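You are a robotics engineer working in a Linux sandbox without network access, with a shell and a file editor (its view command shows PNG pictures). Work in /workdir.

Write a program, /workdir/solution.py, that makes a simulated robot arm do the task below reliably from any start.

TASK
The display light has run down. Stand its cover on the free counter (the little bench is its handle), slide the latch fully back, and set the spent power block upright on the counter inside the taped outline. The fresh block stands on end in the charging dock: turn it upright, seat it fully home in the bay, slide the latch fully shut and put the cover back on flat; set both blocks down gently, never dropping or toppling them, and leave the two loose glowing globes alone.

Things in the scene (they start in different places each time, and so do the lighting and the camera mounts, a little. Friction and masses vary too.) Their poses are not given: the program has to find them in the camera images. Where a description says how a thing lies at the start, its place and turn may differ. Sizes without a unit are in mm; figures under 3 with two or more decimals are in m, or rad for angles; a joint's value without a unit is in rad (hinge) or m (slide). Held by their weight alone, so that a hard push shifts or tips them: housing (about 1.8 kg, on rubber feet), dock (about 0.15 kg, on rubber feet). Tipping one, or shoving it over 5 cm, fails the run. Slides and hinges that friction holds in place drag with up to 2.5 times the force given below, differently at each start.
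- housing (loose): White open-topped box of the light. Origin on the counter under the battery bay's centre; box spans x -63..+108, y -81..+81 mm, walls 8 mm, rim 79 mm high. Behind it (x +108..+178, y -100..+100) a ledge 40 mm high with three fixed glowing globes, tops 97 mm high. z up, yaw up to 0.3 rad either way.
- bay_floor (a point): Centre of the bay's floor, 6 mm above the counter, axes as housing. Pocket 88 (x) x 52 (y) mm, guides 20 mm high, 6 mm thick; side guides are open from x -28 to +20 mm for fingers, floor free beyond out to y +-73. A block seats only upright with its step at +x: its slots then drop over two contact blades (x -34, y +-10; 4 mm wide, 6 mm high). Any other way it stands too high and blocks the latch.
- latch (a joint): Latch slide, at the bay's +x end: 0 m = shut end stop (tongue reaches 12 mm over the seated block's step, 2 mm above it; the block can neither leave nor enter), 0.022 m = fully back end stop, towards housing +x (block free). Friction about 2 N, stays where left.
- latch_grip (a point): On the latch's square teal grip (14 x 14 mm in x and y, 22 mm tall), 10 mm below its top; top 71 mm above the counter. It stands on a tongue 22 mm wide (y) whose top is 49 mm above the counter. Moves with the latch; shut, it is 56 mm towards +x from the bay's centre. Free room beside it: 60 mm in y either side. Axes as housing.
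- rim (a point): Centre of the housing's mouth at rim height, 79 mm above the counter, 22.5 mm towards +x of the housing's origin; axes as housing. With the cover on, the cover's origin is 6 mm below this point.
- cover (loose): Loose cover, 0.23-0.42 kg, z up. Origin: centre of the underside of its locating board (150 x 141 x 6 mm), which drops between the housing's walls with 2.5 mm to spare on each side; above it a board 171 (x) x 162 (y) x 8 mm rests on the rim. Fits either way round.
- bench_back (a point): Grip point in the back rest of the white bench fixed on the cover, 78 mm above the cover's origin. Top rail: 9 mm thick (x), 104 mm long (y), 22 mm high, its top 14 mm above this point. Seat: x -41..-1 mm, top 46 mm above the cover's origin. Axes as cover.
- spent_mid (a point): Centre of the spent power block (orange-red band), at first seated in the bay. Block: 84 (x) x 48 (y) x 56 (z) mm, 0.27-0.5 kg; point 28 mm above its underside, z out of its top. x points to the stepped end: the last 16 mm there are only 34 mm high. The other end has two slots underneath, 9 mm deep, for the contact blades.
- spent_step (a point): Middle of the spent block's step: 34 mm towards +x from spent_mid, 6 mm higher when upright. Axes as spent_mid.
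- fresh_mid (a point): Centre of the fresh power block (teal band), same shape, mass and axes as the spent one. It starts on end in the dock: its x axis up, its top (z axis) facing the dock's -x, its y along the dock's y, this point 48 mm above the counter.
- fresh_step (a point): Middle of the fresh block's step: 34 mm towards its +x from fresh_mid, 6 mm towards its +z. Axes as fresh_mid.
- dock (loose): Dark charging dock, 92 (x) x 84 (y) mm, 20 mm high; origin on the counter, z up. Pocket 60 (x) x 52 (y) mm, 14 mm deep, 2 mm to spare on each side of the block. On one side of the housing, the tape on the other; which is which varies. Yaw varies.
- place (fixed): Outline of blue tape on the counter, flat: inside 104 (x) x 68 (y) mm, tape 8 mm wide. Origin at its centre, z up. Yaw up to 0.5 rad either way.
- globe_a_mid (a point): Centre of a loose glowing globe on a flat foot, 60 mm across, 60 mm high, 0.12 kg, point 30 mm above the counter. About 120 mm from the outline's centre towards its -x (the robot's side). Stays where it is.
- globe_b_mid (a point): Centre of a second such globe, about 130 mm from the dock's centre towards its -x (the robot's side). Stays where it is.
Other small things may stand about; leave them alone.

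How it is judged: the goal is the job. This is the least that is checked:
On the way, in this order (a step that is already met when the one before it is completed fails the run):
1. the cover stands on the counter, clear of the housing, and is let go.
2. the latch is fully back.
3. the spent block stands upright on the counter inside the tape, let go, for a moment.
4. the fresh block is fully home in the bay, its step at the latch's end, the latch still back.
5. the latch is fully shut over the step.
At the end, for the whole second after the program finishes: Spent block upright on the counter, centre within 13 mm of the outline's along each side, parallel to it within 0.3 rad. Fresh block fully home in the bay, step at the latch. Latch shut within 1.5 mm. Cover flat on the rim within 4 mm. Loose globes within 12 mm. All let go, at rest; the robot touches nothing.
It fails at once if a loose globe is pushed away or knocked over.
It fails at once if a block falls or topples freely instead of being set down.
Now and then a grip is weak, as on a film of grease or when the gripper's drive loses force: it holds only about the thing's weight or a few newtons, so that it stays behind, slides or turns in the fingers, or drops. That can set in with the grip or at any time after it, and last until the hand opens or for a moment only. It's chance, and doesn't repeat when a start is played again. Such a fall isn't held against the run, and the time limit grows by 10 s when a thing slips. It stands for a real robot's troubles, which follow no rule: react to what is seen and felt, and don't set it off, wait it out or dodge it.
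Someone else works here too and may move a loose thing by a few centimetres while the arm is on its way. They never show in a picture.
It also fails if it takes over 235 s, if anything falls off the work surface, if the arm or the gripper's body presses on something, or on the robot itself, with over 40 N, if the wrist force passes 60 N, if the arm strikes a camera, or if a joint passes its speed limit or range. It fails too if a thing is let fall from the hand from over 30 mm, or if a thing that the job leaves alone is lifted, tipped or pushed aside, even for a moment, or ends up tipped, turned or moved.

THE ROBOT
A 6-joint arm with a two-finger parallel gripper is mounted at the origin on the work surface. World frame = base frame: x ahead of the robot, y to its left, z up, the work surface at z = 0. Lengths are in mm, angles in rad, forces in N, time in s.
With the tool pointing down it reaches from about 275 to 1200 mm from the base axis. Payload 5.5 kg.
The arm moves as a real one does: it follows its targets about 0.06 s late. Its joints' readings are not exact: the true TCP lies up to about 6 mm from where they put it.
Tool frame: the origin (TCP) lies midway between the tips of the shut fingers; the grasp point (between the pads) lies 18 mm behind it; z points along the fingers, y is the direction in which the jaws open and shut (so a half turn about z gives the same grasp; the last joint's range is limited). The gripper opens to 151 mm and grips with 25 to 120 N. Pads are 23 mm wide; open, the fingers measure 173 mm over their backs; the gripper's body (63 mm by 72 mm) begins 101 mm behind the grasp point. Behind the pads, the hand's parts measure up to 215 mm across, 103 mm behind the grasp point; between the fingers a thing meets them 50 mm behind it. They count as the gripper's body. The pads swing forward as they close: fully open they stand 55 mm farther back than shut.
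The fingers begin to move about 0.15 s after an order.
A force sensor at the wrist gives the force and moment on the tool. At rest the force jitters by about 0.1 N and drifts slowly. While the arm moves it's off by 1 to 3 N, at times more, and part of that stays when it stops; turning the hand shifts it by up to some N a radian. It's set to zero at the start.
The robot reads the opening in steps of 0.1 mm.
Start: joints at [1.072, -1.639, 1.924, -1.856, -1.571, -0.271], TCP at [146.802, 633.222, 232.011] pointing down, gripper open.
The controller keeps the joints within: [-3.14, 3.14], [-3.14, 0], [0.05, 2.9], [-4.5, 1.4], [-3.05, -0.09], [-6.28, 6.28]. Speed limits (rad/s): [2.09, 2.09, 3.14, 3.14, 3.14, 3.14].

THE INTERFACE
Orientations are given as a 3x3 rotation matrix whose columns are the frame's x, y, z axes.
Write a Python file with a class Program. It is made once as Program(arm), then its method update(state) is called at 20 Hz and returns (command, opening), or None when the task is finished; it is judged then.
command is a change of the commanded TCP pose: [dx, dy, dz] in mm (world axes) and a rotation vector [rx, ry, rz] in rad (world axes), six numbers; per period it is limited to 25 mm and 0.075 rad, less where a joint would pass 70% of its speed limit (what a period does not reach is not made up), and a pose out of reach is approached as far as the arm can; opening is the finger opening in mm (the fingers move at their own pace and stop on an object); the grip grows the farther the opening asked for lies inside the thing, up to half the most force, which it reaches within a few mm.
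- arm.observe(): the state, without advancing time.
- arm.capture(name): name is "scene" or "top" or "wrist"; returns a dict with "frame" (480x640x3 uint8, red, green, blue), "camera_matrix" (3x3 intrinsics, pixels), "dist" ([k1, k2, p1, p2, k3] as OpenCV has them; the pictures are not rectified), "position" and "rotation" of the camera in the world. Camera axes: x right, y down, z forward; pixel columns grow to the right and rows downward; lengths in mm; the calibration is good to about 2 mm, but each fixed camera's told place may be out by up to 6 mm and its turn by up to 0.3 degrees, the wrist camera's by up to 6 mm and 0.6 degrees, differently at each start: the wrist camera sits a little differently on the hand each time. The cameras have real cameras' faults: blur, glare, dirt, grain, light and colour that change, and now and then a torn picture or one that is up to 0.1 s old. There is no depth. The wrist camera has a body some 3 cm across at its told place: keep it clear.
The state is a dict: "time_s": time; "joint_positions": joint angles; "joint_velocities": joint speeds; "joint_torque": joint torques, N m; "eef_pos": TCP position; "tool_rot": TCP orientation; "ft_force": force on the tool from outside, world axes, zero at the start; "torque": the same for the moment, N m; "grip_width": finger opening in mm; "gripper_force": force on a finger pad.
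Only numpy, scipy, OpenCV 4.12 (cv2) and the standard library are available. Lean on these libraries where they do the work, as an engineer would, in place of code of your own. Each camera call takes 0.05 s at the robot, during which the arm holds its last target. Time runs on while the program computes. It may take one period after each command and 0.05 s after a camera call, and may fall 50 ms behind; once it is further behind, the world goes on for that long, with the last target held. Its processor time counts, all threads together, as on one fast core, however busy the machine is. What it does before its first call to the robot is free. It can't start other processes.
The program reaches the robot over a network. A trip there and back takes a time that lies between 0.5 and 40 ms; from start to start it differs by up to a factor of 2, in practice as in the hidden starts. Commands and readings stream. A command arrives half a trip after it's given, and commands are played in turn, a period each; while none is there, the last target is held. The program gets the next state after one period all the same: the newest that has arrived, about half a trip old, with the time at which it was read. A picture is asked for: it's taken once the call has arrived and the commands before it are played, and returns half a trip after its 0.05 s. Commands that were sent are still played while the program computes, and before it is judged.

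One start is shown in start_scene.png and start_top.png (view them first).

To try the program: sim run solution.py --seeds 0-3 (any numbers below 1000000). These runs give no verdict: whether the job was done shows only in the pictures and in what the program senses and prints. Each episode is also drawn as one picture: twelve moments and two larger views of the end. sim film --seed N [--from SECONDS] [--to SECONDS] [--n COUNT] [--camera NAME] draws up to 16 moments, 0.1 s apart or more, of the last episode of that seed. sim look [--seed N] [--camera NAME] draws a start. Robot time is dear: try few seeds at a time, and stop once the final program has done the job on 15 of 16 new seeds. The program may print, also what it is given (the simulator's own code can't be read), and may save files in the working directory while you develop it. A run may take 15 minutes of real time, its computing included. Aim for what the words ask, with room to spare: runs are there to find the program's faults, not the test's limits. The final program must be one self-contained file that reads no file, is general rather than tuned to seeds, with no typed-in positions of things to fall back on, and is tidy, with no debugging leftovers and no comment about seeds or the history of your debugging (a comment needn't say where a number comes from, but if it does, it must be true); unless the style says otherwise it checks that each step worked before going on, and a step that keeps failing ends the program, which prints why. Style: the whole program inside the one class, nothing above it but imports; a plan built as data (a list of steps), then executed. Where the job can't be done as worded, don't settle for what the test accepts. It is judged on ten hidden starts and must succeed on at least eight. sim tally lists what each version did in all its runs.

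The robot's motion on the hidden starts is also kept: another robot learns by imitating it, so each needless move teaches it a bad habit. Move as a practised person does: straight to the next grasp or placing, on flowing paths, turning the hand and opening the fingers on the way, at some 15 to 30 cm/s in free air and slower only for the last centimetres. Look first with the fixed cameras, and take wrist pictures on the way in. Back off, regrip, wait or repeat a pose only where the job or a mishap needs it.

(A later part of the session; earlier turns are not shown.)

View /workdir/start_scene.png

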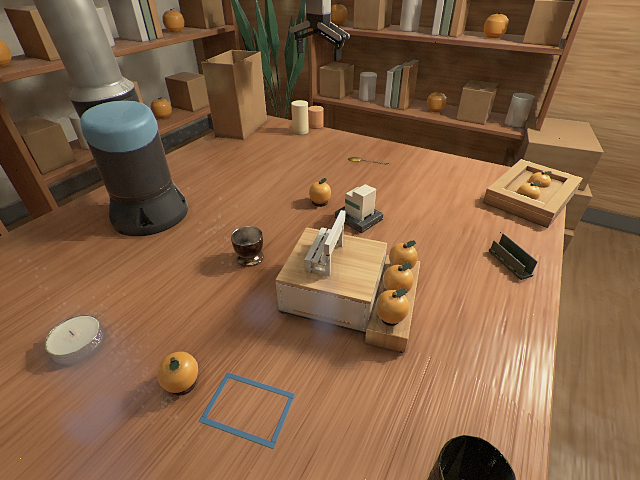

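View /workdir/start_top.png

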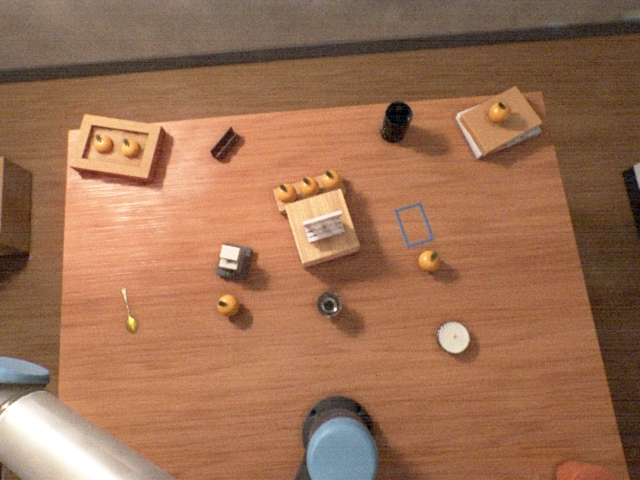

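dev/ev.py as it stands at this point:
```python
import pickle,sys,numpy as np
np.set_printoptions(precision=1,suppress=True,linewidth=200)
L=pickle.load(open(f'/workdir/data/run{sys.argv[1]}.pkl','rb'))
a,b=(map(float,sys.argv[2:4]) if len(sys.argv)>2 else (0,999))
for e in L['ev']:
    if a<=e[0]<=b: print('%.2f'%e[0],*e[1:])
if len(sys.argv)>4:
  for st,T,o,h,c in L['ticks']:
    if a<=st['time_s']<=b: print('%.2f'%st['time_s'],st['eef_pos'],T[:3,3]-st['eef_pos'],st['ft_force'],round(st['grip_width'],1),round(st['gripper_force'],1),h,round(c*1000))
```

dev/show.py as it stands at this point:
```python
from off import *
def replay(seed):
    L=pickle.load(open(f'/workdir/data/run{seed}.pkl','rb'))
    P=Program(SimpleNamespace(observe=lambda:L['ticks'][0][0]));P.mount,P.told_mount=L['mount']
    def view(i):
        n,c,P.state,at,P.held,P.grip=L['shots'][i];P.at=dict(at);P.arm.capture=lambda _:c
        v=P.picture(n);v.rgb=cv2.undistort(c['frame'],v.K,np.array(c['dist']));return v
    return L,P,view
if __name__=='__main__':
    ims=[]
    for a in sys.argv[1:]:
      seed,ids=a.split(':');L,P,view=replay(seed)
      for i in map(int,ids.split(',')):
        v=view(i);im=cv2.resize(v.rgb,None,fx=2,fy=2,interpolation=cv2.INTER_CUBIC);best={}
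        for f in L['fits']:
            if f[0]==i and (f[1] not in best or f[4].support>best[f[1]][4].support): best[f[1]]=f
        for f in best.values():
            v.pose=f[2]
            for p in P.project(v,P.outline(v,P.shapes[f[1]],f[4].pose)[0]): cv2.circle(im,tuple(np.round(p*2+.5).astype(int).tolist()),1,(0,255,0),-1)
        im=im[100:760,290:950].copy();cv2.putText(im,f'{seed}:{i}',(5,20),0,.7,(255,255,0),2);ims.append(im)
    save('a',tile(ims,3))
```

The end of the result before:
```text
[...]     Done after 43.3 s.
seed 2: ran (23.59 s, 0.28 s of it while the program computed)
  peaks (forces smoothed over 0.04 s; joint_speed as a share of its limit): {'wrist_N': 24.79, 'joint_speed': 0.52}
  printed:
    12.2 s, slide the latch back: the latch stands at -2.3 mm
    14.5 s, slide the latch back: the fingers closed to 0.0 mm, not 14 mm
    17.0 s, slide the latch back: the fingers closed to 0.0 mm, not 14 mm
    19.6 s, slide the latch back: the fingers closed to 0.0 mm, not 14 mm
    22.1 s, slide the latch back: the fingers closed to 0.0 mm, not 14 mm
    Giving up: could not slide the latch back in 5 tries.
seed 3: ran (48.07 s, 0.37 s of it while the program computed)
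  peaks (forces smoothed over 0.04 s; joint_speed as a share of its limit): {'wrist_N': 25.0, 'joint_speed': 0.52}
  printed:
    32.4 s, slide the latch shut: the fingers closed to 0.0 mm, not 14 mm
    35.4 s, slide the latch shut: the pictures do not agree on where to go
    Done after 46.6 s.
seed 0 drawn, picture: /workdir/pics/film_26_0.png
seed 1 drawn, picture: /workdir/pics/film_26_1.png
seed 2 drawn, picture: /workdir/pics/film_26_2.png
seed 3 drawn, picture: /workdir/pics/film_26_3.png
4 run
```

```bash
cd /workdir/dev; python3 ev.py 0;  python3 ev.py 0 4.7 6 t; python3 ev.py 2 8 15; python3 ev.py 3 29 50; python3 - <<'E'
from show import *
ims=[]
for s in (0,2,3):
  L,P,view=replay(s)
  for f in [f for f in L['fits'] if f[1]=='latch'][:7]:
    v=view(f[0]);v.pose=f[2];ims.append(draw(P,v,[(P.shapes['latch'],f[4].pose)],3,(260,330)))
save('b',tile(ims,7))
E
```

View /workdir/pics/b.png

View /workdir/pics/film_26_0.png

```text
3.66 see housing #3 [622.  -30.5   4.9] d [ 1.  -3.5  4.9] [0.  0.  0.7] [0.36, 0.47] v 146
3.66 see cover #3 [644.5 -33.3  78.9] d [0.9 3.7 0.9] [ 0.   0.  -0.3] [0.42, 0.53] v 146
4.08 see housing #4 [622.1 -30.    5.8] d [0.1 0.4 0.8] [ 0.   0.  -0.4] [0.63] v 56
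4.08 see cover #4 [643.9 -35.4  79.2] d [-0.6 -2.5 -0.5] [0.  0.  0.2] [0.75] v 56
5.04 CLOSED 5.989 60 [-5.9  1.4  9.4]
5.24 grip cover #5 [-0.3 -0.  11.1] [ 0.  1. -0.] [0.48, 0.67, 0.51]
5.56 grip cover #6 [ 0.   0.2 16.4] [ 0.  -0.4  0. ] [0.53, 0.75, 0.56]
7.28 see housing #9 [623.1 -30.1   5.7] d [ 1.  -0.1 -0.1] [ 0.  0. -0.] [0.59, 0.59] v 0
7.28 see cover #9 [644.5 -36.   79.4] d [-1.   0.2  0.2] [0. 0. 0.] [0.73] v 0
8.01 see housing #10 [623.4 -30.4   5.7] d [ 0.3 -0.3  0. ] [0. 0. 0.] [0.61] v 59
8.01 see cover #10 [644.4 -36.   80. ] d [-0.4  0.2  0.5] [0. 0. 0.] [0.74] v 59
8.97 CLOSED 5.876 61 [-6.3  1.6 10.6]
9.18 grip cover #11 [0.3 0.  0. ] [0. 0. 0.] [0.61, 0.79, 0.78]
10.44 grip cover #12 [-1.7  0.   0. ] [0. 0. 0.] [0.71, 0.83, 0.84]
11.16 grip cover #13 [-0.   0.1  0. ] [0. 0. 0.] [0.78, 0.79, 0.79]
11.72 relax [680.1 256.4  69.4] [-4.5 -0.9 11.3]
11.78 SET 1.8 [-4.3 -0.6 12.2]
12.38 see cover #14 [679.7 255.2   5.7] d [-0.6  0.2 -1.9] [ 1.1 -0.  -0.3] [0.8] v 127
13.74 see housing #15 [621.8 -30.4   8.3] d [-1.6 -0.   2.5] [0. 0. 0.] [0.5, 0.5] v 216
13.74 latch 22.0 0.52
14.21 see housing #16 [622.3 -31.    7.6] d [ 0.5 -0.6 -0.7] [0.  0.  0.2] [0.5, 0.5] v 62
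14.21 latch 0.0 0.44
14.53 see housing #17 [621.8 -31.1   7.2] d [-0.5 -0.  -0.4] [ 0.  0. -0.] [0.53, 0.53] v 57
14.53 latch 0.0 0.52
15.39 CLOSED 8.927 62 [-3.8 -0.   9.3]
15.99 relax [696.8 -53.8  61.7] [-13.8   4.6  19.1]
16.44 see housing #18 [622.3 -31.1   6.8] d [ 0.5 -0.  -0.4] [ 0.  0. -0.] [0.47, 0.47] v 130
16.44 latch 22.0 0.58
16.91 see housing #19 [621.1 -31.    7.2] d [-1.2  0.1  0.4] [0. 0. 0.] [0.52, 0.52] v 157
16.91 see spent #19 [621.9 -32.2  41.2] d [ 0.8 -1.2  0. ] [ 0.  0. -1.] [0.63] v 157
17.12 see housing #20 [622.2 -31.3   7.3] d [ 1.1 -0.3  0.1] [0.  0.  0.4] [0.61] v 73
17.12 see spent #20 [622.1 -30.   41.3] d [-0.8  2.5  0. ] [0. 0. 2.] [0.65, 0.71] v 73
18.14 CLOSED 46.556 61 [-5.5 -2.  11. ]
18.34 grip spent #21 [0.8 0.1 0. ] [0. 0. 0.] [0.57, 0.64, 0.68]
20.06 grip spent #22 [0.1 0.1 0. ] [0. 0. 0.] [0.69, 0.81, 0.72]
20.06 see tape #22 [477.7 263.9   5.8] d [ 4.7 -6.1  0. ] [ 0.   0.  -1.9] [0.43, 0.92] v 151
20.73 grip spent #23 [0.1 0.  0. ] [0. 0. 0.] [0.59, 0.63, 0.62]
20.73 see tape #23 [477.6 263.9   5.8] d [-0.1 -0.   0. ] [ 0.   0.  -0.2] [0.75] v 58
21.33 relax [479.6 263.5  24.3] [-4.2 -1.3 13.2]
21.38 SET 1.2 [-4.2 -0.9 14.4]
22.03 see spent #24 [476.3 263.3  37.9] d [-1.8 -0.8  2.9] [-0.2  2.8 -1.6] [0.8, 0.8] v 130
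24.14 see dock #25 [ 485.5 -226.8    5.8] d [ 3.5 -1.8  0.1] [0. 0. 3.] [0.37, 0.47] v 143
24.14 see fresh #25 [ 485.5 -225.1   53.8] d [0.  1.7 0. ] [ 0.   0.  -2.7] [0.49, 0.49] v 143
24.55 see dock #26 [ 485.5 -226.8    5.9] d [ 0.1 -0.   0.1] [ 0.   0.  -4.6] [0.48, 0.48] v 80
24.55 see fresh #26 [ 485.7 -226.    53.9] d [ 0.  -0.9  0. ] [0.  0.  2.8] [0.52, 0.52] v 80
25.76 CLOSED 46.782 60 [-4.1  0.9  9.4]
25.96 grip fresh #27 [0.8 0.2 0. ] [0. 0. 0.] [0.68, 0.73, 0.73]
27.87 grip fresh #28 [0.1 0.  0. ] [0. 0. 0.] [0.66, 0.73, 0.74]
28.57 grip fresh #29 [0.  0.1 0. ] [ 0.  0. -0.] [0.57, 0.72, 0.68]
29.18 relax [ 574.8 -600.    29.3] [-3.5  2.8  6.7]
29.23 SET 0.7 [-1.4  0.6  5.4]
30.08 see fresh #30 [ 585.1 -599.5   52.9] d [0.1 0.5 2.9] [-1.4 -3.6 -1.1] [0.64] v 127
30.84 see fresh #31 [ 583.4 -599.4   50. ] d [-1.6  0.6  0. ] [-0.   0.   0.5] [0.67] v 140
31.25 see fresh #32 [ 582.6 -599.3   50. ] d [-0.7  0.   0. ] [-0.   0.   0.1] [0.75] v 85
32.41 CLOSED 46.669 62 [-0.3 -0.6  2.2]
32.61 grip fresh #33 [0.9 0.1 0. ] [ 0. -0.  0.] [0.75, 0.73, 0.78]
35.22 grip fresh #34 [-1.1  0.1  3.4] [0.  0.6 0. ] [0.85, 0.92, 0.89]
35.22 see housing #34 [622.5 -32.1   6.9] d [ 0.3 -0.8 -0.4] [ 0.   0.  -0.5] [0.68] v 156
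35.77 grip fresh #35 [0. 0. 0.] [0. 0. 0.] [0.91, 0.91, 0.91]
35.77 see housing #35 [622.5 -31.7   5.9] d [-0.   0.3 -1.1] [0. 0. 0.] [0.61] v 64
38.28 relax [610.  -28.1  37.4] [ 2.  -1.3  6.8]
38.33 SET -1.8 [ 1.5 -0.9 10.6]
38.88 see fresh #36 [622.1 -32.5  38.2] d [-0.5 -0.7  0.2] [-0.4  3.5  1. ] [0.83] v 130
39.79 see housing #37 [622.1 -31.1   7.4] d [-0.4  0.7  1.5] [0.  0.  0.1] [0.52, 0.52] v 152
39.79 latch 22.0 0.74
39.95 see housing #38 [622.  -31.    7.3] d [-0.1  0.1 -0. ] [0. 0. 0.] [0.51, 0.51] v 112
39.95 latch 22.0 0.42
40.81 CLOSED 8.927 62 [-6.5  2.1 11.8]
41.51 relax [675.1 -47.3  62.1] [ 8.9 -3.2 -3.3]
41.96 see housing #39 [621.3 -31.    7. ] d [-0.8 -0.  -0.3] [0. 0. 0.] [0.47, 0.47] v 130
41.96 latch 0.0 0.67
43.42 see cover #40 [679.9 255.1   6.6] d [-0.4  0.  -1. ] [ 0. -0. -0.] [0.66] v 221
43.88 see cover #41 [679.9 255.1   6.3] d [ 0.   0.  -0.3] [ 0.   0.  -0.2] [0.79] v 73
44.83 CLOSED 5.876 62 [-1.3 -0.1  6. ]
45.03 grip cover #42 [-0.1  0.2  0. ] [0.  0.  0.1] [0.78, 0.77, 0.78]
46.59 grip cover #43 [-0.3 -0.1  0. ] [0.  0.  0.1] [0.82, 0.83, 0.84]
46.59 see housing #43 [621.6 -31.4   7. ] d [ 0.3 -0.4 -0. ] [0.  0.  0.4] [0.57, 0.65] v 157
46.80 grip cover #44 [-0.  -0.1  0. ] [0. 0. 0.] [0.77, 0.83, 0.83]
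46.80 see housing #44 [622.1 -31.4   7. ] d [ 0.6  0.  -0. ] [ 0.   0.  -0.1] [0.59, 0.68] v 80
47.96 relax [643.5 -37.3 141.6] [-5.2  2.3 10.1]
48.01 SET 0.5 [-9.2  3.3 15. ]
48.61 see cover #45 [643.8 -36.1  79.3] d [ 0.2  1.7 -0.4] [-1.9  0.1 -0.2] [0.8] v 127
5.04 CLOSED 5.989 60 [-5.9  1.4  9.4]
5.24 grip cover #5 [-0.3 -0.  11.1] [ 0.  1. -0.] [0.48, 0.67, 0.51]
5.56 grip cover #6 [ 0.   0.2 16.4] [ 0.  -0.4  0. ] [0.53, 0.75, 0.56]
4.74 [643.9 -35.3 140.9] [ 0.1 -0.   0.1] [-0.3  0.   0.1] 31.0 0.0 None 1
4.79 [643.9 -35.4 141. ] [ 0.  -0.   0.1] [-0.3 -0.  -0.1] 26.0 0.0 None 0
4.84 [643.9 -35.4 141. ] [ 0. -0.  0.] [-0.3  0.3 -0. ] 18.1 0.0 None 0
4.89 [643.9 -35.4 141. ] [ 0. -0.  0.] [-0.2  0.1 -0.3] 10.1 0.0 None 0
4.94 [644.1 -35.4 141.5] [-0.1  0.  -0.5] [-5.8  2.2  8.8] 6.0 60.3 None 0
4.99 [644.1 -35.4 141.5] [-0.1  0.  -0.5] [-5.6  1.5  9.6] 6.0 60.5 None 0
5.04 [644.1 -35.4 141.5] [-0.1  0.   2. ] [-5.9  1.4  9.4] 6.0 60.5 cover 1
5.09 [644.  -35.4 141.7] [-0.  -0.   6.9] [-0.8  0.5 -1. ] 6.0 59.6 cover 0
5.14 [643.7 -35.3 143. ] [ 0.2 -0.1 12.1] [-0.4 -0.6 -5.4] 6.0 57.0 cover 1
5.19 [643.5 -35.2 146.8] [ 0.4 -0.1 14.8] [ 0.3 -1.5 -2.9] 8.5 9.7 cover 0
5.24 [643.6 -35.2 152.7] [ 0.4 -0.1 12.9] [-0.7 -0.5 -1. ] 8.5 7.6 cover 24
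5.36 [644.3 -35.4 162.3] [-0.3  0.1  4.8] [ 1.3 -0.  -1.8] 8.5 5.7 cover 0
5.41 [644.  -35.4 164.4] [-0.   0.   2.6] [ 0.4  0.4 -0.9] 8.5 5.3 cover 0
5.46 [644.1 -35.4 166.5] [-0.1  0.   0.5] [-1.5 -0.   0.8] 8.2 7.0 cover 0
5.51 [644.1 -35.4 167.2] [-0.1  0.  -0.1] [-0.5  0.  -0.3] 8.1 7.5 cover 0
5.56 [644.1 -35.4 167.2] [-0.1  0.  -0.2] [ 0.6 -0.1  0.1] 8.1 7.6 None 24
5.67 [644.1 -35.4 167.2] [-0.1  0.  -0.1] [ 0.7 -0.   0.5] 8.1 7.7 None 1
5.72 [644.1 -35.4 167.2] [-0.1  0.  -0.1] [ 0.4 -0.1  0.6] 8.1 7.7 None 0
5.78 [644.1 -35.4 167.2] [-0.1  0.  -0.1] [ 0.5 -0.1  0.7] 8.1 7.7 None 0
5.83 [644.  -35.4 167.1] [-0.1  0.   2.4] [-0.  -0.1 -0.4] 13.2 0.0 None 0
5.88 [643.9 -35.3 167.2] [ 0.1 -0.   7.3] [ 0.1 -0.2 -1.5] 21.1 0.0 None 0
5.92 [643.6 -35.3 168.8] [ 0.3 -0.1  8.3] [ 0.4 -0.  -1.6] 27.5 0.0 None 0
5.97 [643.6 -35.2 172.5] [ 0.4 -0.1  4.6] [ 0.  -0.2  1. ] 28.0 0.0 None 1
8.21 see cover #8 [699.8 230.    4.3] d [-0.6 -0.  -0.7] [ 1.  -0.7  0. ] [0.86] v 127
9.57 see housing #9 [601.  -19.9   5. ] d [ 1.2 -0.3  1.2] [0.  0.  0.1] [0.85] v 208
9.57 latch 18.8 0.45
10.03 see housing #10 [601.2 -19.8   5. ] d [ 0.2  0.  -0. ] [0.  0.  0.1] [0.79] v 70
10.03 latch 0.0 0.73
10.29 see housing #11 [601.  -19.9   4.8] d [-0.2 -0.1 -0.2] [0. 0. 0.] [0.8] v 77
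10.29 latch 0.0 0.79
11.16 CLOSED 9.379 61 [-2.8  0.   9. ]
11.76 relax [677.1 -39.2  59.3] [-12.8   3.4  19.2]
12.21 see housing #12 [601.1 -19.9   4.8] d [0.1 0.1 0. ] [ 0.  0. -0.] [0.79] v 130
12.21 latch -2.3 0.39
13.22 see housing #13 [601.  -19.9   5. ] d [-0.1 -0.1  0.1] [ 0.   0.  -0.1] [0.79] v 108
13.22 latch 0.0 0.39
13.49 see housing #14 [601.  -20.    4.9] d [-0.  -0.1 -0.1] [0. 0. 0.] [0.82] v 65
13.49 latch -3.3 0.38
13.60 see housing #15 [601. -20.   5.] d [ 0.  -0.   0.1] [0.  0.  0.1] [0.81] v 58
13.60 latch -3.7 0.42
29.39 see fresh #25 [578.2 -49.8  36.2] d [ 2.2 -0.1  2.1] [-1.1  0.  -0.8] [0.89, 0.89] v 130
30.31 see housing #26 [577.9 -49.7   4.6] d [-0.3 -0.1  0.9] [0.  0.  0.2] [0.81] v 150
30.31 latch 0.0 0.43
30.68 see housing #27 [577.8 -49.9   4.9] d [-0.1 -0.2  0.3] [0. 0. 0.] [0.84] v 74
30.68 latch 13.3 0.59
30.94 see housing #28 [577.9 -49.8   4.9] d [ 0.1  0.1 -0. ] [ 0.  0. -0.] [0.83] v 74
30.94 latch 22.0 0.72
31.10 see housing #29 [577.9 -49.7   4.9] d [ 0.   0.1 -0. ] [ 0.  0. -0.] [0.83] v 73
31.10 latch -2.4 0.31
31.46 see housing #30 [577.7 -49.8   4.9] d [-0.2 -0.1 -0. ] [0. 0. 0.] [0.84] v 73
31.46 latch -3.3 0.35
33.27 see housing #31 [577.8 -49.9   4.9] d [ 0.  -0.1  0. ] [ 0.  0. -0.] [0.83] v 148
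33.27 latch 22.0 0.7
33.62 see housing #32 [577.9 -49.7   4.7] d [ 0.1  0.2 -0.1] [0. 0. 0.] [0.82] v 77
33.62 latch -2.3 0.33
33.99 see housing #33 [577.8 -49.9   4.8] d [-0.1 -0.2  0.1] [0. 0. 0.] [0.85] v 67
33.99 latch 22.0 0.58
34.36 see housing #34 [577.8 -49.7   4.8] d [ 0.1  0.1 -0. ] [ 0.  0. -0.] [0.83] v 69
34.36 latch -2.7 0.43
34.72 see housing #35 [577.7 -49.9   4.8] d [-0.1 -0.1  0.1] [0. 0. 0.] [0.85] v 72
34.72 latch 22.0 0.67
35.08 see housing #36 [577.8 -49.7   4.8] d [ 0.1  0.1 -0.1] [ 0.  0. -0.] [0.83] v 73
35.08 latch -2.4 0.32
35.43 see housing #37 [577.7 -49.9   4.9] d [-0.1 -0.1  0.1] [0. 0. 0.] [0.84] v 73
35.43 latch 22.0 0.62
36.44 see housing #38 [577.7 -49.8   4.8] d [ 0.   0.1 -0. ] [ 0.  0. -0.] [0.86] v 96
36.44 latch 22.0 0.26
36.71 see housing #39 [577.8 -49.7   4.8] d [ 0.1  0.1 -0. ] [0.  0.  0.1] [0.83] v 75
36.71 latch 0.0 0.34
37.02 see housing #40 [577.7 -49.9   4.8] d [-0.1 -0.1 -0. ] [0. 0. 0.] [0.83] v 74
37.02 latch -3.2 0.36
37.14 see housing #41 [577.8 -49.9   4.9] d [ 0.  -0.   0.1] [0. 0. 0.] [0.84] v 71
37.14 latch 22.0 0.55
37.50 see housing #42 [577.8 -49.8   4.8] d [ 0.   0.1 -0. ] [ 0.  0. -0.] [0.83] v 76
37.50 latch 22.0 0.71
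38.36 CLOSED 9.379 61 [-5.9  1.  11.5]
39.01 relax [633.5 -47.4  59.4] [6.7 0.7 1.2]
39.46 see housing #43 [577.5 -49.8   4.8] d [-0.3 -0.  -0. ] [ 0.  0. -0.] [0.84] v 130
39.46 latch 0.0 0.81
41.07 see cover #44 [675.3 196.    4.7] d [ 0.2  1.  -0.3] [-0.  -0.   0.3] [0.91] v 177
41.48 see cover #45 [675.3 195.7   4.8] d [ 0.1 -0.3  0.1] [-0. -0.  0.] [0.76] v 87
42.45 CLOSED 6.101999999999999 61 [-0.5 -0.2  4.8]
42.65 grip cover #46 [-0.1 -0.3  0. ] [ 0.  0. -0.] [0.85, 0.8, 0.84]
44.07 grip cover #47 [ 0.1 -0.   0. ] [0. 0. 0.] [0.81, 0.83, 0.82]
44.07 see housing #47 [578.  -49.1   4.8] d [0.5 0.7 0. ] [ 0.   0.  -0.3] [0.63] v 163
44.33 grip cover #48 [-0.3 -0.   0. ] [0. 0. 0.] [0.77, 0.82, 0.84]
44.33 see housing #48 [578.2 -49.5   4.8] d [ 0.2 -0.4  0. ] [0.  0.  0.4] [0.54, 0.54] v 70
45.48 relax [600.2 -48.7 139.8] [-10.5   3.8  17. ]
45.53 SET 0.6 [-13.2   4.7  20.6]
46.13 see cover #49 [600.9 -48.3  76.9] d [ 0.3  0.1 -1.1] [-0.6 -1.  -0.1] [0.86] v 127
```

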